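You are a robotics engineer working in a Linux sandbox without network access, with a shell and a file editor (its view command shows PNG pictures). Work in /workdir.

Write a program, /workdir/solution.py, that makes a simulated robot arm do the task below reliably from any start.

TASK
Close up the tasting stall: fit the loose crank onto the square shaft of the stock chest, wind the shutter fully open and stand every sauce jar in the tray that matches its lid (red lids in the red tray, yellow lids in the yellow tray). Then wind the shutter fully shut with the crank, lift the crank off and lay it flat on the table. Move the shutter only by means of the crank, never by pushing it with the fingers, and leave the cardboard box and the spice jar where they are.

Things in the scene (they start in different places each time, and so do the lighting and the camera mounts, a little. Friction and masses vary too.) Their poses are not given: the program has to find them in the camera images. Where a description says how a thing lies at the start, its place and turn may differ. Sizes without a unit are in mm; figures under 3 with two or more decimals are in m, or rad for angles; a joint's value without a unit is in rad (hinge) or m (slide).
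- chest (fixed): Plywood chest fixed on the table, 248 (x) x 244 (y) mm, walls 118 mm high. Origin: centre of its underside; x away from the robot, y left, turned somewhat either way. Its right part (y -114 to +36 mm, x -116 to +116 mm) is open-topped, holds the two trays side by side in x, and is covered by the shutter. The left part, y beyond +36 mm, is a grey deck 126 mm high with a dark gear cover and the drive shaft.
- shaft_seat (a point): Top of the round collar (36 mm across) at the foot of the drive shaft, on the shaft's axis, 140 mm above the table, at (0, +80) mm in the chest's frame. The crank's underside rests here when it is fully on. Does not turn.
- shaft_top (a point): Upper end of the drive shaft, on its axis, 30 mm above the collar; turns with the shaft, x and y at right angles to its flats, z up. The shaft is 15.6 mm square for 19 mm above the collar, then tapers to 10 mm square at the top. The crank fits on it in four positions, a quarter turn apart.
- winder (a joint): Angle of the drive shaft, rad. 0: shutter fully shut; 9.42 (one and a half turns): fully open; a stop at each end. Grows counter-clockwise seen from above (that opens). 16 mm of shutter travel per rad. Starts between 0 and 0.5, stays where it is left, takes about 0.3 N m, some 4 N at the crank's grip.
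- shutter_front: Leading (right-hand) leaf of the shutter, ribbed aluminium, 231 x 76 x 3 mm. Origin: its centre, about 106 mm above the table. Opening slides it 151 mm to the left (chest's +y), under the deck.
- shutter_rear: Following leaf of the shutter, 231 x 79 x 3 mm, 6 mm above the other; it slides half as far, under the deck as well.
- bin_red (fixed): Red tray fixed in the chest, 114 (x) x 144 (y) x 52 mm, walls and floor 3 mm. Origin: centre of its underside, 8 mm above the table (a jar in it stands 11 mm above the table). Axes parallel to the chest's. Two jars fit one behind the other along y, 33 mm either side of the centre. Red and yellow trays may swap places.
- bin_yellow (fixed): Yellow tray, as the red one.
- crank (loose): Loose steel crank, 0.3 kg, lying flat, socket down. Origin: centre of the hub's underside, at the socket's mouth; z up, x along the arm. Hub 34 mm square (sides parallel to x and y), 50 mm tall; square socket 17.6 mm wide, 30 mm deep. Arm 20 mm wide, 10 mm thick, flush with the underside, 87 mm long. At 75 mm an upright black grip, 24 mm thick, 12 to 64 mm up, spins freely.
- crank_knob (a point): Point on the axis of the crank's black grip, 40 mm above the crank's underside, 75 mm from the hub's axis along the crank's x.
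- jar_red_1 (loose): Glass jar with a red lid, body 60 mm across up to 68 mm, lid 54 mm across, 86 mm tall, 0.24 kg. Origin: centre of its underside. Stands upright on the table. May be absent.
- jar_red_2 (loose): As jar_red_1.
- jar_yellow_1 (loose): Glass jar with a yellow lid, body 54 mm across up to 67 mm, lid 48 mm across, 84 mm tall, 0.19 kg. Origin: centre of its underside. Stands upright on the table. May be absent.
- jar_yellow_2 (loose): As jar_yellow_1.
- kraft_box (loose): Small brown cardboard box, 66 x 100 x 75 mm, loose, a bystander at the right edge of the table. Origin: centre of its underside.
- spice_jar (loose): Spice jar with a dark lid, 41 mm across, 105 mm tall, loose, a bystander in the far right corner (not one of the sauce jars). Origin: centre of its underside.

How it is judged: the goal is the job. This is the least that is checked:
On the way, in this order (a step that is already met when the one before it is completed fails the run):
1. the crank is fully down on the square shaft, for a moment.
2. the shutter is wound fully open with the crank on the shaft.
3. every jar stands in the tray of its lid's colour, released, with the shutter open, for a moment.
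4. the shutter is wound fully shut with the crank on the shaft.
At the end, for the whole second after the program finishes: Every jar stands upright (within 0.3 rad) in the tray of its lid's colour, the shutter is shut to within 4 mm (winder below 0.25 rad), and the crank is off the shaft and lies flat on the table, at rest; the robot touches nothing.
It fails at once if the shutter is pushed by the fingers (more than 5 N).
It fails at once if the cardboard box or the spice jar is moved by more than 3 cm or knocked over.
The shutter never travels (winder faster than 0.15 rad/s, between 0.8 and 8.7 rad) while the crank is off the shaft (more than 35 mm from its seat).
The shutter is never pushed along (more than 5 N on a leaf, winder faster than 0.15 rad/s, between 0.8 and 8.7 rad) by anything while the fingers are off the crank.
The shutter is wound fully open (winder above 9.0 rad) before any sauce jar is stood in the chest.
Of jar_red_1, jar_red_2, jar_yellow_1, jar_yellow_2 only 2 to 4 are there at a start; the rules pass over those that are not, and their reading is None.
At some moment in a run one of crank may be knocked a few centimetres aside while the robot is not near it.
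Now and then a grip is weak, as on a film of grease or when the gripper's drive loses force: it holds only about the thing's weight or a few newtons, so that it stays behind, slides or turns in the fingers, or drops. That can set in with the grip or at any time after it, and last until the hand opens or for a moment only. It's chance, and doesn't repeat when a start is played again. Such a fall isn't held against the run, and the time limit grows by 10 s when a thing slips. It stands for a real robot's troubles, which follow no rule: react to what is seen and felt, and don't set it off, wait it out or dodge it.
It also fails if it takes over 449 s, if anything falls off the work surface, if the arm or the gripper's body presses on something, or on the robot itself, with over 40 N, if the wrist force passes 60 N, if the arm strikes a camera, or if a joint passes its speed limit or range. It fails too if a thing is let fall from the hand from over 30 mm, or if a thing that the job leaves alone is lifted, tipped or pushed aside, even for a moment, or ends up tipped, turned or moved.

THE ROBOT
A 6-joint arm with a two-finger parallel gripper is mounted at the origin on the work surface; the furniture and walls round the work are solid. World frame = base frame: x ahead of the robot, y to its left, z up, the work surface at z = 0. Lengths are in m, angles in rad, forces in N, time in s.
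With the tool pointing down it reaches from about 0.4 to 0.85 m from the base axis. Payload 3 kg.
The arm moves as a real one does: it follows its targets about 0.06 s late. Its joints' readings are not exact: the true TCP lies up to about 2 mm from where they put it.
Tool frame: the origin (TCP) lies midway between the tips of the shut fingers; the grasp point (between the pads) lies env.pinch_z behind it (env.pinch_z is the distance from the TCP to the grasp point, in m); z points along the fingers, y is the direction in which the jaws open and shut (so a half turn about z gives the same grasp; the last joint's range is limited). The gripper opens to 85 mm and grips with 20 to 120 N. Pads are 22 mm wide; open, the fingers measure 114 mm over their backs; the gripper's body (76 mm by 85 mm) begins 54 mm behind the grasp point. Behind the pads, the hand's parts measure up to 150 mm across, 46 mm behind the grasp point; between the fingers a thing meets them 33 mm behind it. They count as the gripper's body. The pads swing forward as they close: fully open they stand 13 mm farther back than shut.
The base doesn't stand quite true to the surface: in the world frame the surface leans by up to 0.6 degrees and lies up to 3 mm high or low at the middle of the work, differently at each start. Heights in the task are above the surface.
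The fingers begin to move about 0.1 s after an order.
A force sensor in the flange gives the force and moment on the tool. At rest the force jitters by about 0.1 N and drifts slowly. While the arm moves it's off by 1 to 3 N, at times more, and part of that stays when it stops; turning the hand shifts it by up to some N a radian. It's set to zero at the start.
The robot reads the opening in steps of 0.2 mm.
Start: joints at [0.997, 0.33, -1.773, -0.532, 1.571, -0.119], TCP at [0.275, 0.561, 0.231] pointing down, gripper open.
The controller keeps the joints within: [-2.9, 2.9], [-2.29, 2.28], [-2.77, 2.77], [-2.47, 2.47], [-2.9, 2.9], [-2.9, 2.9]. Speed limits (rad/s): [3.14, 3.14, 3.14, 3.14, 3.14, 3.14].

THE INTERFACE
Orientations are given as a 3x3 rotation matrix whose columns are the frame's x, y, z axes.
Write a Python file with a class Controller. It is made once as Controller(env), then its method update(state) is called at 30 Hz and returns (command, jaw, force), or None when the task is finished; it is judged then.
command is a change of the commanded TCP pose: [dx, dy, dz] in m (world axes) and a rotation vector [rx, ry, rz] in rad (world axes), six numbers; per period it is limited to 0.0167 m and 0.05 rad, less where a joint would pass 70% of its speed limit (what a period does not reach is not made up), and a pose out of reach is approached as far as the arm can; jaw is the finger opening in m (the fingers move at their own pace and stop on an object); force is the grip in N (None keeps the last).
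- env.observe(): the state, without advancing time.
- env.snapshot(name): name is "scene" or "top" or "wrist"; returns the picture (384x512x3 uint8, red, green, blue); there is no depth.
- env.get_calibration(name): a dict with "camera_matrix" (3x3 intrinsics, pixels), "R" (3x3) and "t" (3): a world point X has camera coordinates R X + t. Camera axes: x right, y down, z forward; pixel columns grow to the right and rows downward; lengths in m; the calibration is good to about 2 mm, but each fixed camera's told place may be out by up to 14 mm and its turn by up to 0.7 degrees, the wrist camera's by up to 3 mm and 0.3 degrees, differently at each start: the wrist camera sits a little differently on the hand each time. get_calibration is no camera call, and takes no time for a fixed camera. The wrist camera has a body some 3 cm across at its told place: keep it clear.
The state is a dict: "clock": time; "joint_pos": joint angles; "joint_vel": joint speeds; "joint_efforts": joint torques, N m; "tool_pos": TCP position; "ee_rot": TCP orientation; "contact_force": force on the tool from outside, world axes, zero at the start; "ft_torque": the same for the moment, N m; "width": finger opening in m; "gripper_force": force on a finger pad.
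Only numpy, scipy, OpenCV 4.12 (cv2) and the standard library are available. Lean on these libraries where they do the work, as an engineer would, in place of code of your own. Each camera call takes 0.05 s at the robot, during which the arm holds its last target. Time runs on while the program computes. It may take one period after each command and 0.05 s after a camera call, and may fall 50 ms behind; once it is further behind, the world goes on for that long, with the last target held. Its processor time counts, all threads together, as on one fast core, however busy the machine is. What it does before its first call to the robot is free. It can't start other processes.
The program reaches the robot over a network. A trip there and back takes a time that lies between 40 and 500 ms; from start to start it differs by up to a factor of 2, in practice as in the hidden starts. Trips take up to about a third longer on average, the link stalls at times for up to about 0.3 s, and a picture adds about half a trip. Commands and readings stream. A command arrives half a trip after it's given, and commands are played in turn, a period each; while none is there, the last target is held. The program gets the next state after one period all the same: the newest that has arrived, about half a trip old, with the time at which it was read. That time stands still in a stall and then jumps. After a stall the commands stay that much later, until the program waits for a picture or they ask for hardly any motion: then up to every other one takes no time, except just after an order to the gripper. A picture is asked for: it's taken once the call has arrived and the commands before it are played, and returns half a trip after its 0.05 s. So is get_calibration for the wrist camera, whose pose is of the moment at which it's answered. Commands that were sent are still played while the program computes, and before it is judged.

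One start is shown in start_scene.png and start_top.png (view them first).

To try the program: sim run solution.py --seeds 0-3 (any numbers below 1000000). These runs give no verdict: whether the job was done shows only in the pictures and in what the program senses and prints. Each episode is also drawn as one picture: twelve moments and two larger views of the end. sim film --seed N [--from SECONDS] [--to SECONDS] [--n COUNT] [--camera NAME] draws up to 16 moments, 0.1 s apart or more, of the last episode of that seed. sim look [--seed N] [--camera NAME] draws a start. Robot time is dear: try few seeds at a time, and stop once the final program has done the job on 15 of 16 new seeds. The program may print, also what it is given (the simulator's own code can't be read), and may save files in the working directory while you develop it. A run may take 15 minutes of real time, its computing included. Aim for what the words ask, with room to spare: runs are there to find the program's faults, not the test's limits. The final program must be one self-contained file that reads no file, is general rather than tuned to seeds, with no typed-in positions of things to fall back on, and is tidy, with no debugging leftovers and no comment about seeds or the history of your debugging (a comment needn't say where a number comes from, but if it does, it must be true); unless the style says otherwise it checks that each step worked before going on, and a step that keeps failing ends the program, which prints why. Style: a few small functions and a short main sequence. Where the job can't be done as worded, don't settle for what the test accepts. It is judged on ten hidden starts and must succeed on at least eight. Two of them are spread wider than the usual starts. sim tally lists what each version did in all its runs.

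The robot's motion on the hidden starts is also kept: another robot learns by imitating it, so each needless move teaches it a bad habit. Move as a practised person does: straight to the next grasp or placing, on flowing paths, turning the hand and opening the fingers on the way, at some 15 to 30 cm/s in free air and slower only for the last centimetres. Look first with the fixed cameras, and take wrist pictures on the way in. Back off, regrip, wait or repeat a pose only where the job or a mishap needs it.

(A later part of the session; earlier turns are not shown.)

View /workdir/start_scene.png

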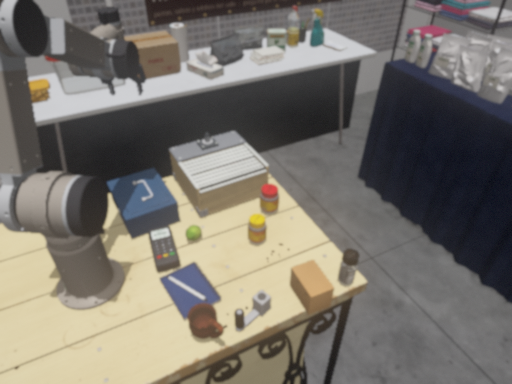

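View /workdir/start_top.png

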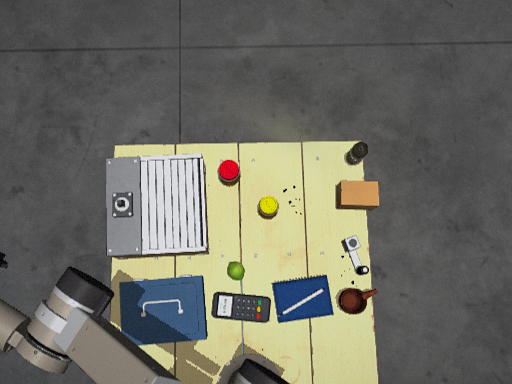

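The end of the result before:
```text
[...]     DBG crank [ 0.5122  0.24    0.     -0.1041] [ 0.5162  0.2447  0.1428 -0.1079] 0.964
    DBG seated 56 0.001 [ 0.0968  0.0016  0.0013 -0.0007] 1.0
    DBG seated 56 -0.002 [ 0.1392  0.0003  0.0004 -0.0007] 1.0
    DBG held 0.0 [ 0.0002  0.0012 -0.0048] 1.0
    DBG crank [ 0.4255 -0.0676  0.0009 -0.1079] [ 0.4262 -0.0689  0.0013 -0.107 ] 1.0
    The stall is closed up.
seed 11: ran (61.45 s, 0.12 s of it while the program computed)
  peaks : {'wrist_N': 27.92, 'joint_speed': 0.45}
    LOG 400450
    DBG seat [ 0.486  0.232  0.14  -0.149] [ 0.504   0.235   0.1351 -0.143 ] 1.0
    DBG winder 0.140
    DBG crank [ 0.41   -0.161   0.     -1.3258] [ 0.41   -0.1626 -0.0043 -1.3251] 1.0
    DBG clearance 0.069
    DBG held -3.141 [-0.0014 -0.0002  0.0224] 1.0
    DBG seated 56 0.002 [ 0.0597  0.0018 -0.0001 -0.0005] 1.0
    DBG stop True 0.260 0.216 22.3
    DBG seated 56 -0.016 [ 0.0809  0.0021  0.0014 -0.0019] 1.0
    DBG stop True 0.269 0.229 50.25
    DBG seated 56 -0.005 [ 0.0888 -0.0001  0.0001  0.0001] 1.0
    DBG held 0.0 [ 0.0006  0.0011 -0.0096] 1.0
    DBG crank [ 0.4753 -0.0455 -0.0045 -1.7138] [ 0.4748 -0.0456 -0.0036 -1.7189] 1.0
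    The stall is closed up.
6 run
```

```bash
cd /workdir; cp $(ls -t pics/film_*_6.png | head -1) dev/m.png; cp solution.py dev/v2.py; sed -n 1,480p solution.py
```

```bash
cd /workdir; sed -n '481,$p' solution.py
```

```bash
cd /workdir; dev/x "
for n in (153103,140019,106830):
    L=load(n)[0];g=np.array([l[0]['gripper_force'] for l in L]);i=np.nonzero(np.array([l[2]==0 for l in L]))[0]
    for s in np.split(i,np.nonzero(np.diff(i)>1)[0]+1):
        s=s[np.argmax(g[s]>3):]
        if np.ptp(g[s[3:]])>4: print(n,L[s[0]][3][12:40],' '.join('%.0f/%.0f/%.0f'%(g[k],L[k][0]['tool_pos'][2]*1e3,L[k][0]['contact_force'][2]) for k in s[::4]))
"
```

View /workdir/dev/m.png

```text
"""Close up the tasting stall: fit the crank, open the shutter, stow the jars, shut it, put the crank down.

A pose is an array (x, y, z, yaw) in the world frame; the hand always points down. Every action is a
generator that yields one motion command per control period.
"""
from collections import Counter

import cv2
import numpy as np
from scipy.optimize import least_squares
from scipy.spatial import KDTree
from scipy.spatial.transform import Rotation

MM = 1e-3
PERIOD = 1 / 30
QUARTER = np.pi / 2
TRIES = 5

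FAST, NEAR, SLOW = 0.27, 0.15, 0.035      # m/s: in free air, among things, last centimetres
TURN_RATE, WIND_RATE = 1.2, 2.0           # rad/s of the hand and of the crank
GRIP_FORCE = 20.0                         # N; light enough for a jammed thing to slide in the fingers
WORK_AREA, WORK_HALF = np.array([0.5, 0, 0, 0]), 0.42   # the square in front of the robot that is searched

SHOULDER_HEIGHT, UPPER_ARM, FOREARM, WRIST_LINK, HAND_LENGTH, ARM_ASIDE = 0.2752, 0.3619, 0.3148, 0.232, 0.2266, 0.0742
FRICTION_LAG = 0.0048                      # rad by which friction keeps a moving joint behind its target
CATCH_UP_SPEED, CATCH_UP_TIME = 0.3, 0.26  # below this joint speed the drives make up that lag in about this time

SEAT_HEIGHT, SHAFT_LENGTH, DECK_HEIGHT, TRAY_FLOOR = 0.140, 0.030, 0.126, 0.011
FULLY_OPEN = 9.42
CRANK_RADIUS, CRANK_LENGTH, CRANK_HEIGHT = 0.075, 0.087, 0.065
HUB_HEIGHT, HUB_WIDTH, KNOB_WIDTH = 0.050, 0.034, 0.024
PLAY = np.arcsin(17.6 / 15.6 / np.sqrt(2)) - np.pi / 4   # free turn of the socket on the shaft, either way
STOP_TURN = 0.26                                         # turn beyond an end that leans on the stop, play included
CRANK_GRASP, CRANK_OPENING = 0.024, 0.048                # TCP above the crank's underside; jaws round it
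JAR_GRASP = 0.018                                        # TCP below the top of the lid
LID_RADIUS = {"red": 0.0255, "yellow": 0.0227}          # of the flat top
JAR_OPENING = {"red": 0.068, "yellow": 0.062}
JAR_HEIGHT = {"red": 0.086, "yellow": 0.084}
HUES = {"red": (-20, 9), "yellow": (38, 68), "kraft": (18, 38)}
PALM_ROW = 318                                           # wrist pictures show only the hand below this row


class Mishap(Exception):
    """A step did not work and may be tried again."""


class Failure(Exception):
    """The job cannot be finished."""


# ---------------------------------------------------------------- geometry

def wrap(angle):
    return (angle + np.pi) % (2 * np.pi) - np.pi


def turn(yaw, pitch=0.0):
    return Rotation.from_euler("ZY", [yaw, pitch]).as_matrix()


def shifted(pose, x=0.0, y=0.0, z=0.0, yaw=0.0):
    """The pose moved along its own axes."""
    return pose + np.r_[turn(pose[3]) @ [x, y, z], yaw]


def at(pose, z=None, yaw=None):
    """The pose with another height or yaw."""
    return np.r_[pose[:2], pose[2] if z is None else z, pose[3] if yaw is None else yaw]


def local(pose, points):
    return (points[..., :3] - pose[:3]) @ turn(pose[3])


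def apart(a, b):
    return np.linalg.norm((a - b)[..., :2], axis=-1)


def bearing(a, b):
    return np.arctan2(b[1] - a[1], b[0] - a[0])


def tray_centre(seat, side):
    """Middle of the floor of the far (side +1) or near (side -1) tray, or of both (side 0)."""
    return shifted(seat, 0.058 * side, -0.119, TRAY_FLOOR - SEAT_HEIGHT)


def over_chest(seat, pose, margin=0.0):
    return np.all(abs(local(seat, pose)[:2] - [0, -0.08]) < 0.124 + margin)


def chest_tops(seat):
    """Points on the chest's walls and deck."""
    x, y = grid(124, 0.004)
    return cells((abs(x) > 110) | (y < -110) | (y > 34), shifted(seat, y=-0.08, z=DECK_HEIGHT - SEAT_HEIGHT), 0.004)


def arm_joints(pose):
    """Angles of the first four joints with the hand pointing down at a pose."""
    radius = np.hypot(*pose[:2])
    out, up = np.sqrt(radius ** 2 - ARM_ASIDE ** 2) - WRIST_LINK, pose[2] + HAND_LENGTH - SHOULDER_HEIGHT
    bend = np.arccos(np.clip((out ** 2 + up ** 2 - UPPER_ARM ** 2 - FOREARM ** 2) / (2 * UPPER_ARM * FOREARM), -1, 1))
    lean = np.arctan2(out, up) - np.arctan2(FOREARM * np.sin(bend), UPPER_ARM + FOREARM * np.cos(bend))
    return np.array([np.arctan2(pose[1], pose[0]) - np.arcsin(ARM_ASIDE / radius), lean, -bend, QUARTER - lean - bend])


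def hand_place(joints):
    """TCP position, and the hand's tilt as a rotation vector, for angles of the first four joints."""
    tilt = joints[1] - joints[2] + joints[3] - QUARTER
    slopes = np.array([joints[1], joints[1] - joints[2], tilt + QUARTER, tilt + np.pi])
    links = np.array([UPPER_ARM, FOREARM, WRIST_LINK, HAND_LENGTH])
    base = turn(joints[0])
    return np.r_[base @ [links @ np.sin(slopes), ARM_ASIDE, links @ np.cos(slopes) + SHOULDER_HEIGHT], base @ [0, tilt, 0]]


def wrist_angle(pose):
    """Turn of the last joint with the hand at a pose."""
    return pose[3] - arm_joints(pose)[0]


def unwound(pose):
    """The same hand pose with the last joint nearest the middle of its range."""
    return shifted(pose, yaw=wrap(wrist_angle(pose)) - wrist_angle(pose))


def tips_back(opening):
    """How far the fingertips stand behind the TCP: the pads swing on 57.5 mm links."""
    return 0.0572 - np.sqrt(0.0575 ** 2 - (opening / 2 - 0.0057) ** 2)


def clearance(pose, opening, tops):
    """Level gap between the hand at a pose and the nearest of the points on top of other things."""
    x, y, z = local(pose, tops).T
    z = z - tips_back(opening)
    half_x = np.interp(z, [0.03, 0.04, 0.067, 0.07], [0.011, 0.020, 0.020, 0.040])
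    half_y = opening / 2 + np.interp(z, [0, 0.03, 0.045], [0.009, 0.015, 0.033])
    dx, dy = abs(x) - half_x, abs(y) - half_y
    gap = np.where((dx > 0) & (dy > 0), np.hypot(dx, dy), np.maximum(dx, dy))
    return np.min(gap[z > -0.005], initial=1.0)


def best_grasp(options, opening, tops):
    """Of (pose, effort) options, the easiest that leaves room for the hand and the last joint."""
    def cost(option):
        pose, effort = option
        crowding = max(0.015 - clearance(pose, opening, tops), 0) / 0.003
        return effort + crowding + 100 * max(abs(wrist_angle(pose)) - 2.6, 0)
    return min(options, key=cost)[0]


def smoothed(times, values, window):
    """A piecewise linear schedule, sampled every period, with its corners rounded over a time window."""
    kernel = np.hanning(round(window / PERIOD) + 2)[1:-1]
    clock = np.arange(-len(kernel) + 2, np.ceil(times[-1] / PERIOD) + len(kernel)) * PERIOD
    return np.convolve(np.interp(clock, times, values), kernel / kernel.sum(), "valid")


# ---------------------------------------------------------------- image tools

class View:
    """A picture with its camera: a point X has camera coordinates R (X - eye)."""

    def __init__(self, image, K, R, eye):
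        self.rgb = image.astype(np.float32)
        self.grey = cv2.cvtColor(self.rgb, cv2.COLOR_RGB2GRAY)
        self.log = np.log(self.grey + 20)
        self.K, self.R, self.eye = K, R, eye

    def project(self, points):
        p = (points - self.eye) @ (self.K @ self.R).T
        return p[:, :2] / p[:, 2:]

    def plan(self, image, centre, half, step):
        """The image as a map of the level plane through a pose: columns along its x, rows along its y."""
        n = round(half / step)
        axes = turn(centre[3])[:, :2] * step
        H = self.K @ self.R @ np.c_[axes, centre[:3] - axes @ [n, n] - self.eye]
        return cv2.warpPerspective(image, H, (2 * n + 1,) * 2, flags=cv2.INTER_LINEAR | cv2.WARP_INVERSE_MAP)

    def coloured(self, colour, least_saturation=0.52):
        hue, saturation, value = cv2.split(cv2.cvtColor(self.rgb, cv2.COLOR_RGB2HSV))
        low, high = HUES[colour]
        return np.float32(((hue - low) % 360 < high - low) & (saturation > least_saturation) & (value > 40))


def grid(half, step):
    """x and y, in mm, of the cells of a square template reaching half mm."""
    n = round(half * MM / step)
    return np.meshgrid(*[np.arange(-n, n + 1) * step / MM] * 2)


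def cells(mask, centre, step):
    """World points of the marked cells of a plan."""
    xy = (np.argwhere(mask)[:, ::-1] - len(mask) // 2) * step
    return centre[:3] + xy @ turn(centre[3])[:, :2].T


def peaks(score, centre, step, least, count=8):
    """The best local maxima of a score over a plan, as (score, pose)."""
    top = (score == cv2.dilate(score, np.ones((11, 11)))) & (score > least)
    found = sorted(zip(score[top], cells(top, centre, step)), key=lambda f: -f[0])
    return [(value, np.r_[point, centre[3]]) for value, point in found[:count]]


def match(image, template, mask):
    """Normalised correlation under a mask, damped where the image is flat."""
    weight = np.float32(mask / mask.sum())
    template = template - np.sum(template * weight)
    kernel = np.float32(template * weight / np.sqrt(np.sum(template ** 2 * weight)))
    variance = cv2.filter2D(image ** 2, -1, weight) - cv2.filter2D(image, -1, weight) ** 2
    return cv2.filter2D(image, -1, kernel) / np.sqrt(np.maximum(variance, 0) + 0.005)


def line(a, b, bright, n=12):
    """Edge samples (point, tangent, direction of the brighter side) from a to b, given in mm."""
    tangent = np.subtract(b, a) / np.linalg.norm(np.subtract(b, a))
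    return np.array([[p * MM, tangent, bright] for p in np.linspace(a, b, n)])


def circle(centre, radius, bright_inside, n=24):
    """Edge samples round a level circle, given in mm."""
    rays = [np.array([np.cos(a), np.sin(a), 0]) for a in np.arange(n) * 2 * np.pi / n]
    return np.array([[(centre + radius * r) * MM, [-r[1], r[0], 0], -r if bright_inside else r] for r in rays])


def upright(pose):
    return turn(pose[3]), pose[:3]


def unturned(point):
    return np.eye(3), point


def fit_edges(view, image, edges, place, guess, reaches, slack=0.8):
    """Fit a model's edges to an image, searching ever fewer pixels; place(q) gives its rotation and origin.

    Returns the fitted q and the share of the edge samples in view that the image confirms to within slack pixels.
    """
    def pixels(q, points):
        R, origin = place(q)
        return view.project(points @ R.T + origin)

    def misfit(dq):
        return (np.sum((pixels(q + dq, points) - start) * normal, axis=1) - offset)[found]

    q, points = np.array(guess, float), edges[:, 0]
    for reach in reaches:
        start = pixels(q, points)
        normal = (pixels(q, points + MM * edges[:, 1]) - start)[:, ::-1] * [1, -1]
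        side = np.sign(np.sum(normal * (pixels(q, points + MM * edges[:, 2]) - start), axis=1))
        normal *= (side / np.linalg.norm(normal, axis=1))[:, None]
        steps = np.arange(-reach - 1, reach + 1.01, 1 / 8)
        probes = np.float32(start[:, None] + steps[:, None] * normal[:, None])
        profile = cv2.blur(cv2.remap(image, probes, None, cv2.INTER_CUBIC, borderMode=cv2.BORDER_REPLICATE), (7, 1))
        rise = profile[:, 16:] - profile[:, :-16]
        offset = steps[8:-8][rise.argmax(axis=1)]
        in_view = np.all((start > 3) & (start < np.array(image.shape[::-1]) - 4), axis=1)
        found = in_view & (rise.max(axis=1) > 6) & (abs(offset) < reach)
        if found.sum() < 4 * len(q):
            return q, 0.0
        fit = least_squares(misfit, np.zeros(len(q)), loss="soft_l1" if reach > 4 else "cauchy",
                            f_scale=reach / 6, x_scale=0.01, ftol=1e-4, max_nfev=15)
        q = q + fit.x
    return q, np.sum(abs(fit.fun) < slack) / in_view.sum()


# ---------------------------------------------------------------- finding things

SEAT_EDGES = np.concatenate(
    [circle((0, 0, 0), 17.5, True)]
    + [circle((x, y, -12.5), 3.5, True, 8) for x in (-112, 112) for y in (-33, 33)]
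    + [circle((x, y, -3.4), 3.6, True, 8) for x in (-25, 25) for y in (-19, 19)])
HUB_DISC = circle((0, 0, 50), 10.8, False, 32)
CRANK_EDGES = np.concatenate([HUB_DISC, circle((75, 0, 65.4), 5.9, True)])


def pad_offset(view, opening):
    """Where the finger pads appear, less where they are, in a view given in the tool's frame."""
    y, z = opening / 2 / MM, -tips_back(opening) / MM
    edges = np.concatenate([line((-8, s * y, z), (8, s * y, z), (0, -s, 0)) for s in (-1, 1)]
                           + [line((-11, s * y, z - 3), (-11, s * y, z - 18), (0, -s, 0)) for s in (-1, 1)])
    rough, _ = fit_edges(view, 40 * view.log, edges, unturned, np.zeros(3), (11, 5))
    offset, quality = fit_edges(view, view.grey, edges, unturned, rough, (3, 2))
    print("DBG pad", offset, quality)
    return offset if quality > 0.7 and np.linalg.norm(offset) < 0.007 else None


def find_seats(view, centre, half, step):
    """Likely places of the shaft's seat, from the look of the gear cover, collar and shaft, as (score, pose)."""
    x, y = grid(36, step)
    r = np.hypot(x, y)
    template = np.select([r < 9, r < 18, (abs(x) < 30) & (abs(y) < 24)], [0.0, 1.0, 0.0], 0.6)
    return peaks(match(view.plan(view.log, centre, half, step), template, r < 36), centre, step, 0.2, 15)


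def find_chest(view):
    """Rough pose of the seat in the top view: beside it lie the shutter's bright ribs, which give the chest's yaw."""
    found = []
    for score, seat in find_seats(view, at(WORK_AREA, z=SEAT_HEIGHT), WORK_HALF, 0.002):
        ribs = view.plan(view.log, shifted(seat, y=-0.115, z=-0.03), 0.05, 0.001)
        dy, dx = np.gradient(cv2.GaussianBlur(ribs, None, 1.5))
        grain = -np.mean((dx + 1j * dy) ** 2 / (dx ** 2 + dy ** 2 + 1e-4))
        darker = ribs.mean() - view.plan(view.log, seat, 0.024, 0.002).mean()
        found.append((score * abs(grain) * np.clip(darker / 0.3, 0, 1), at(seat, yaw=np.angle(grain) / 2)))
    print("DBG chest", np.sort([f[0] for f in found])[:-3:-1])
    score, seat = max(found, key=lambda f: f[0], default=(0, None))
    if score < 0.08:
        raise Mishap("the chest is not in sight")
    return seat


def measure_seat(view, rough):
    for _, guess in find_seats(view, rough, 0.07, 0.001)[:3]:
        seat, quality = fit_edges(view, view.grey, SEAT_EDGES, upright, guess, (6, 4, 3, 2))
        print("DBG seat", rough, seat, quality)
        if quality > 0.55 and abs(seat[2] - SEAT_HEIGHT) < 0.012:
            return seat
    raise Mishap("the shaft's seat cannot be made out")


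def measure_winder(view, seat):
    """The shaft's turn in the chest, within a quarter turn: where its flats stand out best from the collar."""
    angles = np.arange(-0.4, QUARTER - 0.4, 0.02)
    scores = []
    for angle in angles:
        plan = view.plan(view.log, shifted(seat, z=0.017, yaw=angle), 0.010, 0.00025)
        flats = [np.rot90(plan, k)[:16, 14:-14] for k in range(4)]
        scores.append(sum(np.max(np.mean(flat[:-3] - flat[3:], axis=1)) ** 2 for flat in flats))
    return angles[np.argmax(np.convolve(scores, np.hanning(9), "same"))]


def find_cranks(view, centre, heights, half, step):
    """Likely poses of the crank lying socket down at any of some heights, best first."""
    r = np.hypot(*grid(16, step))
    found = []
    for level in (at(centre, z=z) for z in heights):
        hubs = match(view.plan(view.log, shifted(level, z=HUB_HEIGHT), half, step), np.clip(r - 9.5, 0, 2), r < 16)
        caps = match(view.plan(view.log, shifted(level, z=CRANK_HEIGHT), half, step), np.clip(7 - r, 0, 2), r < 11)
        caps = peaks(caps, level, step, 0.4, 20)
        found += [(hub_score + cap_score - 20 * abs(apart(hub, cap) - CRANK_RADIUS), at(hub, yaw=bearing(hub, cap)))
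                  for hub_score, hub in peaks(hubs, level, step, 0.35) for cap_score, cap in caps
                  if abs(apart(hub, cap) - CRANK_RADIUS) < 0.008]
    return [pose for _, pose in sorted(found, key=lambda f: -f[0])]


def measure_crank(view, rough, heights):
    """Pose of the crank lying socket down near a rough place, or None."""
    for guess in find_cranks(view, rough, heights, 0.16, 0.001)[:4]:
        crank, quality = fit_edges(view, view.grey, CRANK_EDGES, upright, guess, (4, 3, 2))
        print("DBG crank", rough, crank, quality)
        if quality > 0.65 and abs(crank[2] - guess[2]) < 0.025:
            return crank
    return None


def measure_seated_crank(view, seat, yaw):
    """Pose and sag of the crank down on the shaft, or None if it is not seen there.

    Left to itself the crank tips over the collar's rim, as far as the socket's play lets it.
    """
    def place(q):
        yaw, sag, x, y, z = np.pad(q, (0, 5 - len(q)))
        return turn(yaw, sag), shifted(at(seat, yaw=yaw), x - 0.01 * sag, y, z + 0.018 * sag)[:3]

    R, origin = place([yaw, 0.07])
    edges = CRANK_EDGES[view.project(CRANK_EDGES[:, 0] @ R.T + origin)[:, 1] < PALM_ROW]
    if len(edges) == 0:
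        return None
    fits = [fit_edges(view, view.grey, edges, place, [yaw, sag], (8, 5, 4), slack=2) for sag in (0.03, 0.11)]
    if len(edges) == len(CRANK_EDGES):
        fits = [fit_edges(view, view.grey, edges, place, [*q, 0, 0, 0], (5, 3, 2), slack=2) for q, _ in fits] + fits
    q, quality = next((fit for fit in fits if fit[1] > 0.85), max(fits, key=lambda fit: fit[1]))
    print("DBG seated", len(edges), q[0] - yaw, q[1:], quality)
    if quality < 0.55 or not -0.1 < q[1] < 0.22 or np.any(abs(q[2:]) > 0.006):
        return None
    return np.r_[place(q)[1], q[0]], q[1]


def measure_slip(view, hand, in_hand):
    """How far the held crank has slipped, as (along the pads, upwards, tilt), or None if it cannot be seen."""
    def place(q):
        R = turn(hand[3], q[2]) @ turn(in_hand)
        return R, shifted(hand, q[0], 0, q[1] + HUB_HEIGHT - CRANK_GRASP)[:3] - R @ [0, 0, HUB_HEIGHT]
    edges = CRANK_EDGES if abs(in_hand) < 0.5 else HUB_DISC
    slip, quality = fit_edges(view, view.grey, edges, place, np.zeros(3), (8, 5, 3, 2), slack=1.2)
    print("DBG held", in_hand, slip, quality)
    return slip if quality > 0.6 else None


def lid_cover(view, colour, top, half, step):
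    """How well a lid's disc is filled with its colour, over a plan at the lid's height."""
    lid = np.clip(LID_RADIUS[colour] / MM + 2 - np.hypot(*grid(30, step)), 0, 3)
    return cv2.filter2D(view.plan(view.coloured(colour), top, half, step), -1, lid / lid.sum())


def find_jars(view, seat):
    """The jars that stand on the table in the top view, as (colour, rough foot)."""
    jars = []
    for colour, height in JAR_HEIGHT.items():
        top = at(WORK_AREA, z=height)
        for _, lid in peaks(lid_cover(view, colour, top, WORK_HALF, 0.002), top, 0.002, 0.7, None):
            if not over_chest(seat, lid) and all(apart(lid, other) > 0.04 for _, other in jars):
                jars.append((colour, at(lid, z=0)))
    return jars


def measure_jars(view, colour, centre, half):
    """Feet of the upright jars of a colour that stand at the height of centre in a wrist view, nearest first."""
    radius, top, step = LID_RADIUS[colour] / MM, shifted(centre, z=JAR_HEIGHT[colour]), 0.001
    red, green, blue = cv2.split(view.rgb)
    image = 100 * np.log(np.maximum(red - (green if colour == "red" else blue) / 2, 0) + 60)
    r = np.hypot(*grid(radius + 4, step))
    score = match(view.plan(image / 100, top, half, step), np.float32(r < radius), abs(r - radius) < 3)
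    jars = []
    for _, guess in peaks(score * (lid_cover(view, colour, top, half, step) > 0.6), top, step, 0.2, 4):
        q, quality = fit_edges(view, image, circle((0, 0, 0), radius, True, 48),
                               lambda q: (q[2] * np.eye(3), np.r_[q[:2], top[2]]), [*guess[:2], 1], (4, 3, 2))
        foot = np.r_[q[:2], centre[2], 0]
        print("DBG jar", colour, centre, q, round(quality, 2), round(float(_), 2))
        if quality > 0.38 and abs(q[2] - 1) < 0.07 and all(apart(foot, other) > 0.04 for other in jars):
            jars.append(foot)
    return sorted(jars, key=lambda foot: apart(foot, centre))


def disc(centre, radius, height):
    return circle((0, 0, 0), radius / MM, True)[:, 0] + [*centre[:2], height]


def find_bystanders(view):
    """Points on top of the cardboard box and of the spice jar's dark lid."""
    black, white = np.percentile(view.grey, [0.5, 90])
    dark = np.float32(view.rgb.max(axis=2) < black + 0.25 * (white - black))
    tops = []
    for mask, height, size in ((view.coloured("kraft", 0.4), 0.075, 15), (dark, 0.105, 9)):
        centre = at(WORK_AREA, z=height)
        plan = np.uint8(view.plan(mask, centre, WORK_HALF, 0.003) > 0.3)
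        plan = cv2.morphologyEx(plan, cv2.MORPH_CLOSE, np.ones((3, 3)))
        plan = cv2.morphologyEx(plan, cv2.MORPH_OPEN, cv2.getStructuringElement(cv2.MORPH_ELLIPSE, (size, size)))
        tops.append(cells(plan, centre, 0.003))
    return np.concatenate(tops)


def find_free_place(view, vacated, tops, near):
    """The nearest patch of bare table with room for the crank and the hand, among places that things have left."""
    step = 0.004
    plan = view.plan(view.rgb, WORK_AREA, WORK_HALF, step)
    points = cells(np.ones(plan.shape[:2]), WORK_AREA, step)
    away = KDTree(np.array(vacated)[:, :2]).query(points[:, :2])[0].reshape(plan.shape[:2])
    hue, saturation, _ = cv2.split(cv2.cvtColor(plan, cv2.COLOR_RGB2HSV))
    table = (away > 0.05) & (away < 0.08)
    wood = (abs(hue - np.median(hue[table])) < 14) & (abs(saturation / np.median(saturation[table]) - 1.15) < 0.5)
    bare = cv2.morphologyEx(np.uint8(wood), cv2.MORPH_OPEN, np.ones((3, 3))) | (away < 0.052)
    room = cv2.distanceTransform(cv2.morphologyEx(bare, cv2.MORPH_CLOSE, np.ones((7, 7))), cv2.DIST_L2, 5).ravel() * step
    usable = (away.ravel() < 0.13) & (np.hypot(*points[:, :2].T) > 0.425)
    points = points[usable]
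    room = np.minimum(room[usable], KDTree(tops[:, :2]).query(points[:, :2])[0])
    if not np.any(room > 0.06):
        raise Failure("there is no room for the crank on the table")
    return np.r_[points[np.argmax(np.minimum(room, 0.115) - 0.03 * apart(points, near[:3]))], 0]


def find_tray_sides(view, seat):
    """Which side of the open chest each colour's tray is on."""
    redness = view.coloured("red", 0.4) - view.coloured("yellow", 0.4)
    far, near = (view.plan(redness, shifted(tray_centre(seat, side), z=0.03), 0.045, 0.003).mean() for side in (1, -1))
    print("DBG trays", far, near)
    if far * near > -0.05:
        raise Mishap("the trays cannot be seen")
    return {"red": np.sign(far), "yellow": np.sign(near)}


# ---------------------------------------------------------------- the robot

class Robot:
    """The arm's commanded pose, its newest readings, its cameras and its basic moves."""

    def __init__(self, env):
        self.env = env
        told = env.get_calibration("wrist")
        self.state = env.observe()
```

```text
        hand = self.state["ee_rot"]
        self.pose = self.home = self.read_pose()
        self.target, self.facing = self.pose[:3], Rotation.from_rotvec([0, 0, self.pose[3]])
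        self.pitch = 0.0
        self.friction, self.caught_up = np.zeros(4), np.zeros(4)
        self.jaw = 0.085
        self.held_name = self.held_width = self.lost_at = self.last_step = None
        self.K, self.camera_turn = told["camera_matrix"], told["R"] @ hand
        self.camera_place = hand.T @ (-told["R"].T @ told["t"] - self.pose[:3])

    def calibrate_wrist_camera(self):
        """Correct the camera's told place by where it sees the finger pads."""
        view = View(self.env.snapshot("wrist"), self.K, self.camera_turn, self.camera_place)
        offset = pad_offset(view, self.state["width"])
        if offset is not None:
            self.camera_place = self.camera_place - offset

    def top_view(self):
        told = self.env.get_calibration("top")
        return View(self.env.snapshot("top"), told["camera_matrix"], told["R"], -told["R"].T @ told["t"])

    def wrist_view(self, rest=0.4):
        """Let the arm come to rest, then take a wrist picture."""
        yield from self.wait(rest)
        image = self.env.snapshot("wrist")
        self.state = self.env.observe()
        hand, tcp = self.state["ee_rot"], self.state["tool_pos"]
        return View(image, self.K, self.camera_turn @ hand.T, tcp + hand @ self.camera_place)

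    def read_pose(self):
        hand = self.state["ee_rot"]
        return np.r_[self.state["tool_pos"], np.arctan2(hand[1, 0], hand[0, 0])]

    def viewpoint(self, pose, behind=0.0):
        """The hand pose, of the same height and yaw, that has the wrist camera over a pose."""
        hand = shifted(pose, behind - self.camera_place[0], self.camera_place[1])
        radius = np.hypot(*hand[:2])
        return np.r_[hand[:2] * np.clip(radius, 0.40, 0.82) / radius, hand[2:]]

    def step_to(self, pose, loaded=False):
        """The command for one period. Each joint's target leads it by as much as its friction holds it back."""
        if self.jaw > 0 and self.state["gripper_force"] == 0:
            self.pitch *= 0.85
        joints = arm_joints(pose)
        change = joints - arm_joints(self.pose)
        self.friction = np.clip(self.friction + 8 * change, -FRICTION_LAG, FRICTION_LAG)
        if not loaded and np.max(abs(np.r_[change, pose[3] - self.pose[3] - change[0]])) < CATCH_UP_SPEED * PERIOD:
            self.caught_up += (self.friction - self.caught_up) * PERIOD / CATCH_UP_TIME
        target = hand_place(joints + self.friction - self.caught_up)
        facing = Rotation.from_rotvec(target[3:]) * Rotation.from_euler("ZY", [pose[3], self.pitch])
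        command = np.r_[target[:3] - self.target, (facing * self.facing.inv()).as_rotvec()]
        self.last_step, self.pose, self.target, self.facing = pose - self.pose, pose, target[:3], facing
        return command

    def follow(self, poses, until=None, loaded=False):
        """Play poses, one a period; returns True if until() cut that short."""
        for pose in poses:
            if until and until():
                return True
            yield self.step_to(pose, loaded)
        return False

    def wait(self, seconds, until=None):
        return (yield from self.follow([self.pose] * round(seconds / PERIOD), until))

    def move(self, *legs, until=None, rounding=0.55):
        """One flowing move along legs of (pose, speed)."""
        poses = np.array([self.pose] + [pose for pose, _ in legs])
        spans = [max(np.linalg.norm(d[:3]) / speed, abs(d[3]) / TURN_RATE, 1e-6)
                 for d, (_, speed) in zip(np.diff(poses, axis=0), legs)]
        path = [smoothed(np.cumsum([0] + spans), values, rounding) for values in poses.T]
        return (yield from self.follow(np.transpose(path), until))

    def guarded(self, *legs, limit=15, rounding=0.55):
        """A move that backs off if the hand, or what it holds, comes down on something."""
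        start = self.state["contact_force"][2]
        if (yield from self.move(*legs, rounding=rounding,
                                 until=lambda: self.lost() or self.state["contact_force"][2] > start + limit)):
            yield from self.check_hold()
            yield from self.move((at(self.pose, z=self.state["tool_pos"][2] + 0.003), NEAR), rounding=0.1)
            raise Mishap("the hand met something on its way")

    def set_down(self, down, *approach):
        """Bring the held thing down to a hand pose; by touch if it was felt to slide in the fingers on the way."""
        grip, load = self.state["gripper_force"], min(self.state["contact_force"][2], 0)
        slid = False

        def careful():
            nonlocal slid
            slid = slid or abs(self.state["gripper_force"] - grip) > 3
            low = apart(self.pose, down) < 0.002 and self.pose[2] < down[2] + 0.02
            return self.lost() or slid and low or self.state["contact_force"][2] > load + 25

        if (yield from self.move(*approach, (shifted(down, z=0.018), NEAR), (down, SLOW), until=careful)):
            yield from self.check_hold()
            print(f"The {self.held_name} is not as it was in the fingers: setting it down by touch.")
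            if self.state["contact_force"][2] < load + 8:
                yield from self.move((down, 0.006), rounding=0.1,
                                     until=lambda: self.lost() or self.state["contact_force"][2] > load + 5)
            yield from self.move((self.read_pose(), FAST), rounding=0.1)
            if self.pose[2] > down[2] + 0.025:
                raise Mishap(f"the {self.held_name} met something on its way")
        yield from self.check_hold()

    def rise(self, height):
        """The first leg of a move: straight up to a height, if the hand is not there yet."""
        return at(self.pose, z=max(self.pose[2], height)), FAST

    def lost(self):
        return self.jaw == 0 and self.state["width"] < self.held_width - 0.005

    def check_hold(self):
        """If the fingers have shut on nothing, note where, brake and report it."""
        if self.lost():
            self.lost_at = self.read_pose()
            yield from self.follow(self.pose + np.outer(np.cumsum([0.8, 0.6, 0.4, 0.2]), self.last_step))
            raise Mishap(f"the {self.held_name} slipped from the fingers")

    def grip(self, name, width):
        """Shut the fingers on a thing of a known width."""
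        def firm():
            return abs(self.state["width"] - width) < 0.005 and self.state["gripper_force"] > 0.85 * GRIP_FORCE
        self.jaw, self.held_name, self.held_width, self.lost_at = 0.0, name, width, None
        yield from self.wait(1.8, lambda: firm() or self.lost())
        print("DBG grip", name, self.state["clock"], self.state["width"], round(self.state["gripper_force"]))
        if abs(self.state["width"] - width) > 0.005 or self.state["gripper_force"] < GRIP_FORCE / 2:
            raise Mishap(f"the fingers have no firm hold of the {name}")

    def release(self, opening):
        width = self.state["width"]
        self.jaw = opening
        yield from self.wait(1.8, lambda: self.state["width"] > min(width + 0.002, opening - 0.002))


# ---------------------------------------------------------------- the job

def persist(step, *arguments):
    """Do a step; after a mishap the step starts afresh from what is known then."""
    for _ in range(TRIES):
        try:
            return (yield from step(*arguments))
        except Mishap as mishap:
            reason = str(mishap)
            print(f"Mishap: {reason}.")
    raise Failure(f"{step.__name__} failed {TRIES} times; the last time {reason}")


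class Job:
    """What is known of the stall, and the steps of closing it."""

    def __init__(self, robot):
        self.robot = robot
        self.seated = False        # the crank was last known to be down on the shaft
        self.crank_sure = False    # nothing has gone wrong since self.crank was set
        self.stowed, self.sides = [], None
        self.top_error = np.zeros(4)
        self.table_slope = np.zeros(2)

    def run(self):
        self.robot.calibrate_wrist_camera()
        yield from persist(self.survey)
        yield from persist(self.wind_shutter, FULLY_OPEN)
        yield from persist(self.stow_jars)
        yield from persist(self.wind_shutter, 0.0)
        yield from persist(self.put_crank_away)

    # Looking

    def survey(self):
        """Find everything from above, then measure the shaft on the way to the crank."""
        self.top = self.robot.top_view()
        self.seat = find_chest(self.top)
        self.jars = find_jars(self.top, self.seat)
        cranks = find_cranks(self.top, WORK_AREA, [0], WORK_HALF, 0.002)
        if not (cranks and self.jars):
            raise Mishap("the crank and the jars are not in sight")
        self.crank, self.bystanders = cranks[0], find_bystanders(self.top)
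        self.stock = Counter(colour for colour, _ in self.jars)
        self.crank_patch = [self.crank, shifted(self.crank, CRANK_RADIUS)]
        self.jar_patches = [jar for _, jar in self.jars]
        rough = self.seat
        yield from persist(self.inspect_shaft)
        self.correct(self.seat - rough)

    def inspect_shaft(self):
        robot = self.robot
        yaw = np.clip((robot.pose[3] + self.crank_grasp()[3]) / 2, -0.6, 1.2)
        yield from robot.move((robot.viewpoint(at(self.seat, z=0.21, yaw=yaw)), FAST))
        view = yield from robot.wrist_view()
        self.seat = measure_seat(view, self.seat)
        self.winder = measure_winder(view, self.seat)
        print("DBG winder", self.winder)

    def correct(self, error):
        """Shift what the top camera saw by an error that the wrist camera has shown up."""
        error = at(error, z=0, yaw=0)
        self.top_error, self.crank = self.top_error + error, self.crank + error
        self.jars = [(colour, jar + error) for colour, jar in self.jars]

    def top_view(self):
        view = self.robot.top_view()
        view.eye = view.eye + self.top_error[:3]
        return view

    def on_table(self, pose):
        return at(pose, z=self.seat[2] - SEAT_HEIGHT + self.table_slope @ (pose - self.seat)[:2])

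    def tops(self, jars):
        """Points on top of the bystanders, the chest and some jars."""
        lids = [disc(jar, 0.029, jar[2] + JAR_HEIGHT[colour]) for colour, jar in jars]
        return np.concatenate([self.bystanders + self.top_error[:3], chest_tops(self.seat), *lids])

    def locate_crank(self):
        """Measure the crank with the wrist camera; if it is not where it was thought to be, look from above."""
        robot = self.robot
        yield from robot.release(CRANK_OPENING)
        heights = [0, 0.11, SEAT_HEIGHT, 0.165] if over_chest(self.seat, self.crank, 0.04) else [0]
        over = shifted(self.crank, 0 if self.seated else CRANK_RADIUS / 2)
        yaw = robot.pose[3] if apart(robot.pose, self.crank) < 0.1 else self.crank_grasp()[3]
        look = robot.viewpoint(at(over, z=0.17 + 0.75 * heights[-1], yaw=yaw), 0.015)
        height = 0.23 if over_chest(self.seat, robot.pose) and robot.pose[2] < 0.2 else 0.14
        yield from robot.move(robot.rise(height), (look, FAST))
        view = yield from robot.wrist_view()
        crank = measure_crank(view, self.crank, heights)
        if crank is None:
            yield from robot.move(robot.rise(0.25), (at(robot.home, z=0.25), FAST))
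            cranks = find_cranks(self.top_view(), WORK_AREA, [0, DECK_HEIGHT], WORK_HALF, 0.002)
            self.crank = next((c for c in cranks if over_chest(self.seat, c) == (c[2] > 0)), self.crank)
            raise Mishap("the crank is not lying flat where it was expected")
        self.seated = apart(crank, self.seat) < 0.015 and measure_seated_crank(view, self.seat, crank[3]) is not None
        if self.seated:
            self.winder += wrap(crank[3] - self.on_shaft(self.fit, self.winder)[3])
            crank = self.on_shaft(self.fit, self.winder)
        elif crank[2] < 0.012 and not self.table_slope.any():
            run = (crank - self.seat)[:2]
            self.table_slope = run / (run @ run) * (crank[2] - self.seat[2] + SEAT_HEIGHT)
            if apart(crank, self.crank) < 0.012:
                self.correct(crank - self.crank)
        self.crank = crank

    # The crank

    def on_shaft(self, fit, winder):
        """The crank's pose, fully down in one of its four fits, at an angle of the winder."""
        return shifted(self.seat, yaw=fit + winder)

    def crank_grasp(self):
        """Where to take the loose crank's hub: astride its arm, or higher up or crosswise if things stand in the way."""
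        options = []
        for quarters in range(4):
            pose = unwound(shifted(self.crank, z=CRANK_GRASP, yaw=quarters * QUARTER))
            effort = (abs(pose[3] - self.robot.pose[3]) + abs(wrist_angle(pose))) / 2 + 1.5 * (quarters % 2)
            options += [(pose, effort), (shifted(pose, z=0.012), effort + 1)]
        return best_grasp(options, CRANK_OPENING, self.tops(self.jars))

    def pick_crank(self):
        grasp = self.crank_grasp()
        print("DBG clearance", clearance(grasp, CRANK_OPENING, self.tops(self.jars)))
        yield from self.robot.guarded((shifted(grasp, z=0.1), FAST), (shifted(grasp, z=0.015), NEAR), (grasp, 2 * SLOW))
        yield from self.robot.grip("crank", HUB_WIDTH)
        self.in_hand, self.hold = wrap(self.crank[3] - grasp[3]), -local(grasp, self.crank)

    def holding(self, crank):
        """The hand's pose that has the held crank at a pose."""
        return unwound(shifted(shifted(crank, yaw=-self.in_hand), *self.hold))

    def carry_crank(self, goal):
        """Lift the crank, take it over a hand pose, and tell whether it still sits true in the fingers."""
        robot = self.robot
        away = (shifted(robot.pose, z=0.025), 2 * SLOW if self.seated else NEAR)
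        self.seated = False
        above = at(goal, z=0.25 if over_chest(self.seat, goal) else 0.2)
        yield from robot.move(away, robot.rise(0.22), (above, FAST), until=robot.lost)
        yield from robot.check_hold()
        view = yield from robot.wrist_view(0.1)
        yield from robot.check_hold()
        slip = measure_slip(view, shifted(robot.read_pose(), *[0, 0, CRANK_GRASP] - self.hold), self.in_hand)
        return slip is not None and np.all(abs(slip) < [0.0035, 0.003, 0.1])

    def lay_crank(self, crank, true):
        """Lower the crank onto the table. One that has slipped is rolled flat about the end of its arm."""
        robot = self.robot
        self.crank, down = crank, shifted(self.holding(crank), z=0.001)
        if true:
            yield from robot.set_down(down)
        else:
            lever = np.array([-CRANK_LENGTH, 0, 0.037])
            arc = [down + np.r_[turn(crank[3], a) @ lever - turn(crank[3]) @ lever, 0] for a in np.linspace(1.1, 0.05, 8)]
            yield from robot.guarded((at(arc[0], z=robot.pose[2]), FAST), (shifted(arc[0], z=0.03), NEAR),
                                     *[(pose, SLOW) for pose in arc], limit=25)
        yield from robot.release(CRANK_OPENING)

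    def free_place(self):
        """A pose for the held crank on bare table, which needs no turn of the hand."""
        vacated = self.crank_patch + ([] if self.jars else self.jar_patches)
        middle = self.top_error + find_free_place(self.top, vacated, self.tops(self.jars) - self.top_error[:3], self.seat)
        yaw = arm_joints(middle)[0] + np.clip(wrist_angle(at(middle, yaw=self.robot.pose[3])), -2.4, 2.4)
        return self.on_table(shifted(at(middle, yaw=yaw + self.in_hand), -CRANK_RADIUS / 2))

    def fit_crank(self):
        """Put the held crank on the shaft, in a fit that keeps it off the trays when the shutter is open."""
        def effort(fit):
            hand = self.holding(self.on_shaft(fit, self.winder))
            return abs(hand[3] - robot.pose[3]) + wrist_angle(hand) ** 4 / 12 + 1.5 * abs(np.cos(fit))
        robot = self.robot
        self.fit = min((0, -QUARTER, np.pi), key=effort)
        self.crank = self.on_shaft(self.fit, self.winder)
        down = shifted(self.holding(self.crank), z=0.001)
        if not (yield from self.carry_crank(down)):
            yield from self.lay_crank(self.free_place(), False)
            raise Mishap("the crank turned in the fingers")
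        yield from robot.guarded((shifted(down, z=SHAFT_LENGTH + 0.014), NEAR), (down, SLOW), limit=20, rounding=0.4)
        yield from robot.release(CRANK_OPENING)
        self.seated = True

    def grip_on_shaft(self, radius, name, width):
        """Grip the seated crank at a radius, see how far it sags, and bring it level just clear of the collar."""
        robot = self.robot
        poses = [unwound(shifted(self.crank, radius + 0.004, z=CRANK_GRASP - radius / 20, yaw=a)) for a in (0, np.pi)]
        hand = min(poses, key=lambda pose: abs(pose[3] - robot.pose[3]) + abs(wrist_angle(pose)) / 2)
        if robot.pose[2] < hand[2] + 0.02 and abs(local(hand, robot.pose)[1]) < 0.006 and abs(hand[3] - robot.pose[3]) < 0.3:
            yield from robot.move((hand, NEAR))
        else:
            clear = self.seat[2] + CRANK_HEIGHT + 0.025
            yield from robot.guarded(robot.rise(clear), (at(hand, z=clear), FAST), (hand, NEAR))
        yield from robot.grip(name, width)
        seen = measure_seated_crank((yield from robot.wrist_view(0)), self.seat, self.crank[3])
        if seen is None:
            raise Mishap("the crank is not down on the shaft")
        crank, sag = seen
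        self.crank = at(self.seat, yaw=crank[3] if radius else self.crank[3])
        tcp = (hand - crank)[:3] @ turn(self.crank[3], sag)
        level = at(shifted(self.crank, *tcp + [0, 0, 0.0015]), yaw=hand[3])
        self.in_hand = wrap(self.crank[3] - hand[3])
        self.hold = -local(level, shifted(self.crank, radius)) * [1, 0, 1]
        for share in smoothed([0, PERIOD], [0, 1], 0.4):
            robot.pitch = -share * sag * np.cos(self.in_hand)
            yield robot.step_to(hand + share * (level - hand))

    def resume_with_crank(self):
        """Look for the crank, unless the step before left it in a known pose."""
        if not self.crank_sure:
            if self.robot.lost_at is not None and not self.seated:
                self.crank = at(self.robot.lost_at, z=0, yaw=self.robot.lost_at[3] + self.in_hand)
            self.robot.lost_at = None
            yield from self.locate_crank()
        self.crank_sure = False

    def put_crank_away(self):
        yield from self.resume_with_crank()
        if self.crank[2] > 0.02:
            if self.seated:
                yield from self.grip_on_shaft(0, "crank", HUB_WIDTH)
            else:
                yield from self.pick_crank()
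            place = self.free_place()
            true = yield from self.carry_crank(self.holding(place))
            yield from self.lay_crank(place, true)
            yield from self.robot.move(self.robot.rise(0.13))
            if measure_crank((yield from self.robot.wrist_view(0.2)), place, [0]) is None:
                raise Mishap("the crank is not seen lying flat on the table")

    # The shutter

    def swing(self, end, rate, rounding, yaw, until=None):
        """Take the crank round to an angle by its grip, while the hand turns to a yaw."""
        def poses():
            times = [0, abs(end - self.crank[3]) / rate + 1e-6]
            hands = smoothed(times, [self.robot.pose[3], yaw], rounding)
            for angle, hand in zip(smoothed(times, [self.crank[3], end], rounding), hands):
                self.crank = at(self.seat, yaw=angle)
                yield shifted(at(shifted(self.crank, CRANK_RADIUS), yaw=hand), *self.hold)
        return (yield from self.robot.follow(poses(), until, loaded=True))

    def wind_to_stop(self, goal, yaw):
        """Turn the crank by its grip until the winder's stop is felt, then ease it back to the middle of its play."""
        robot = self.robot
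        way = 1 if goal else -1
        start = free = robot.state["contact_force"]
        end = self.on_shaft(self.fit, goal)[3]
        most = abs(end - self.crank[3]) / WIND_RATE * TURN_RATE
        yaw = np.clip(yaw, robot.pose[3] - most, robot.pose[3] + most)

        def at_stop():
            return way * (free - robot.state["contact_force"]) @ turn(end + way * STOP_TURN)[:, 1] > 6

        def halt():
            nonlocal free
            behind = wrap(bearing(self.seat, robot.state["tool_pos"]) - self.crank[3])
            self.winder = self.crank[3] + behind - self.on_shaft(self.fit, way * PLAY)[3]
            if way * (goal - self.winder) > 0:
                free = robot.state["contact_force"]
            return robot.lost() or at_stop() or np.linalg.norm(robot.state["contact_force"] - start) > 42

        if not (yield from self.swing(end + way * STOP_TURN, WIND_RATE, 0.8, yaw, halt)):
            yield from self.swing(end + 2 * way * STOP_TURN, 0.1, 0.1, yaw, halt)
        print("DBG stop", at_stop(), way * (self.crank[3] - end), way * (self.winder - goal) + PLAY, robot.state["clock"])
        yield from robot.check_hold()
        if not at_stop():
            raise Mishap("the crank did not run freely to the winder's stop")
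        yield from self.swing(end, 1.0, 0.25, robot.pose[3])
        self.winder = goal

    def wind_shutter(self, goal):
        """Wind the shutter to one of its ends, first fitting the crank if it is not on the shaft."""
        robot = self.robot
        yield from self.resume_with_crank()
        if not self.seated:
            yield from self.pick_crank()
            yield from self.fit_crank()
        yield from self.grip_on_shaft(CRANK_RADIUS, "crank's grip", KNOB_WIDTH)
        next_grasps = [-QUARTER] if goal else [self.fit, self.fit + np.pi]
        yaws = [unwound(shifted(self.seat, yaw=a))[3] for a in next_grasps]
        yield from self.wind_to_stop(goal, min(yaws, key=lambda yaw: abs(yaw - robot.pose[3])))
        yield from robot.release(CRANK_OPENING)
        self.crank_sure = True

    # The jars

    def jar_grasp(self, colour, jar):
        above = shifted(jar, z=JAR_HEIGHT[colour] - JAR_GRASP)
        options = [(at(above, yaw=self.seat[3] - QUARTER + a), abs(a)) for a in np.arange(-6, 15) * 0.15]
        return best_grasp(options, JAR_OPENING[colour], self.tops(self.jars[1:] + self.stowed))

    def slot(self, colour):
        """Where the next jar of a colour is to stand: towards the chest's middle, to keep the hand off the wall."""
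        tray = tray_centre(self.seat, self.sides[colour])
        taken = [local(tray, jar)[1] for other, jar in self.stowed if other == colour]
        along = -0.033 * np.sign(taken[0]) if taken else 0.033 * (self.stock[colour] > 1)
        return shifted(tray, -0.012 * self.sides[colour], along, self.on_table(tray)[2] + TRAY_FLOOR - tray[2], -QUARTER)

    def pick_jar(self, colour, rough):
        robot = self.robot
        look = robot.viewpoint(at(self.jar_grasp(colour, rough), z=0.22 if over_chest(self.seat, rough) else 0.165), 0.03)
        up = robot.rise(max(look[2], min(robot.pose[2] + 0.07, 0.24)) if over_chest(self.seat, robot.pose) else 0.14)
        robot.jaw = max(robot.jaw, JAR_OPENING[colour] - 0.004)
        yield from robot.move(up, (at((robot.pose + look) / 2, z=max(up[0][2], look[2])), FAST), (look, FAST))
        robot.jaw = JAR_OPENING[colour]
        floor = shifted(self.on_table(rough), z=TRAY_FLOOR * over_chest(self.seat, rough))
        seen = measure_jars((yield from robot.wrist_view()), colour, floor, 0.07)
        if not seen or apart(seen[0], rough) > 0.04:
            raise Mishap(f"the {colour} jar is not standing where it was expected")
        self.sides = self.sides or find_tray_sides(self.top_view(), self.seat)
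        grasp = self.jar_grasp(colour, floor) + at(seen[0] - floor, yaw=0)
        yield from robot.guarded((shifted(grasp, z=0.055), FAST), (shifted(grasp, z=0.015), NEAR), (grasp, 1.5 * SLOW))
        yield from robot.grip("jar", 2 * LID_RADIUS[colour])

    def place_jar(self, colour):
        robot = self.robot
        slot = self.slot(colour)
        down = shifted(slot, z=JAR_HEIGHT[colour] - JAR_GRASP + 0.001)
        clear = down[2] + 0.15
        yield from robot.set_down(down, (shifted(robot.pose, z=0.015), NEAR), robot.rise(clear), (at(down, z=clear), FAST))
        yield from robot.release(JAR_OPENING[colour] - 0.004)
        self.stowed.append((colour, slot))

    def take_stock(self):
        """See which jars stand in their trays, and find any others again."""
        robot = self.robot
        middle = tray_centre(self.seat, 0)
        look = robot.viewpoint(at(middle, z=0.235, yaw=self.seat[3] - QUARTER), 0.025)
        yield from robot.move(robot.rise(0.17), (look, FAST))
        view = yield from robot.wrist_view()
        self.sides = self.sides or find_tray_sides(view, self.seat)
        self.stowed, self.jars = [], []
        for colour, count in self.stock.items():
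            seen = measure_jars(view, colour, middle, 0.13)
            places = [local(middle, jar) * self.sides[colour] for jar in seen]
            complete = sum(x > 0 for x, _, _ in places) >= count
            for jar, (x, y, _) in zip(seen, places):
                (self.stowed if x > 0 and (complete or abs(y) > 0.029) else self.jars).append((colour, jar))
        if self.missing():
            self.jars += find_jars(self.top_view(), self.seat)
        if self.missing() and not self.jars:
            raise Mishap(f"a {' and a '.join(self.missing())} jar cannot be seen standing anywhere")

    def missing(self):
        return self.stock - Counter(colour for colour, _ in self.stowed + self.jars)

    def stow_jars(self):
        robot = self.robot
        if not self.jars:
            yield from self.take_stock()
        self.jars.sort(key=lambda jar: (not over_chest(self.seat, jar[1]), apart(jar[1], self.seat)))
        try:
            while self.jars:
                colour, rough = self.jars[0]
                yield from self.pick_jar(colour, rough)
                yield from self.place_jar(colour)
                self.jars.pop(0)
        except Mishap:
            stayed_behind = robot.jaw == 0 and apart(robot.read_pose(), rough) < 0.02
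            self.jars = self.jars if stayed_behind else []
            yield from robot.release(JAR_OPENING[colour] - 0.004)
            raise
        yield from self.take_stock()
        if self.jars:
            raise Mishap("a jar is not in its tray")


class Controller:
    def __init__(self, env):
        cv2.setNumThreads(1)
        self.robot = Robot(env)
        self.commands = Job(self.robot).run()

    def update(self, state):
        self.robot.state = state
        try:
            return next(self.commands), self.robot.jaw, GRIP_FORCE
        except StopIteration:
            print("The stall is closed up.")
        except (Mishap, Failure) as reason:
            print(f"Giving up: {reason}.")
        return None
```

```text
153103 stow_jars/place_jar/set_down 21/70/10 20/71/6 20/70/3 15/71/1 7/74/-2 0/91/-3
153103 stow_jars/place_jar/set_down 22/68/14 21/68/5 21/68/5 21/68/4 21/69/-2 21/88/-5 21/113/-5 21/153/-2 21/188/-0 21/216/1 21/228/-1 21/231/-2 21/231/-2 24/231/-4 24/231/-1 24/231/-1 24/231/-2 24/231/-2 24/230/-1 24/225/-2 24/210/-1 24/190/-1 24/172/-0 24/152/-2 24/134/-2 24/113/-2 23/100/-2 24/99/-2 24/98/-1 24/97/-2 24/96/-1 24/95/-1 24/94/-1 24/94/-1 24/93/-1 24/92/-1 24/91/-2 24/90/-1 24/90/1 25/90/8
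140019 stow_jars/place_jar/set_down 22/65/9 21/65/5 10/65/1 9/65/-0 8/66/-0 25/72/-5 25/92/-3 25/129/-4 25/165/-3 25/190/-2 25/219/0 25/226/-1 25/227/-2 25/226/-3 25/226/-4 25/227/-2 25/226/-1 25/222/-2 25/208/-1 25/191/-2 25/172/-2 25/147/-3 25/129/-2 25/110/-3 25/96/-3 25/95/-2 25/94/-2 25/93/-2 25/92/-2 25/91/-2 25/90/-2 25/90/-2 25/89/-1 25/88/-2 25/87/-2 25/87/-3 25/86/-2 25/85/-2 25/84/-2 25/83/-2 25/82/-3 25/82/-3 25/81/-3 25/80/-3 25/79/-3 25/79/-2 25/78/-2
106830 wind_shutter/fit_crank/carry 20/26/2 20/26/2 20/26/1 20/26/-1 20/31/-4 20/46/-3 0/76/-0
106830 put_crank_away/grip_on_shaft 25/166/4 25/166/0 25/166/0 24/167/-2 22/170/-1 21/171/-2 22/170/1 22/169/1 21/171/-2 20/182/-1 2/198/0
```

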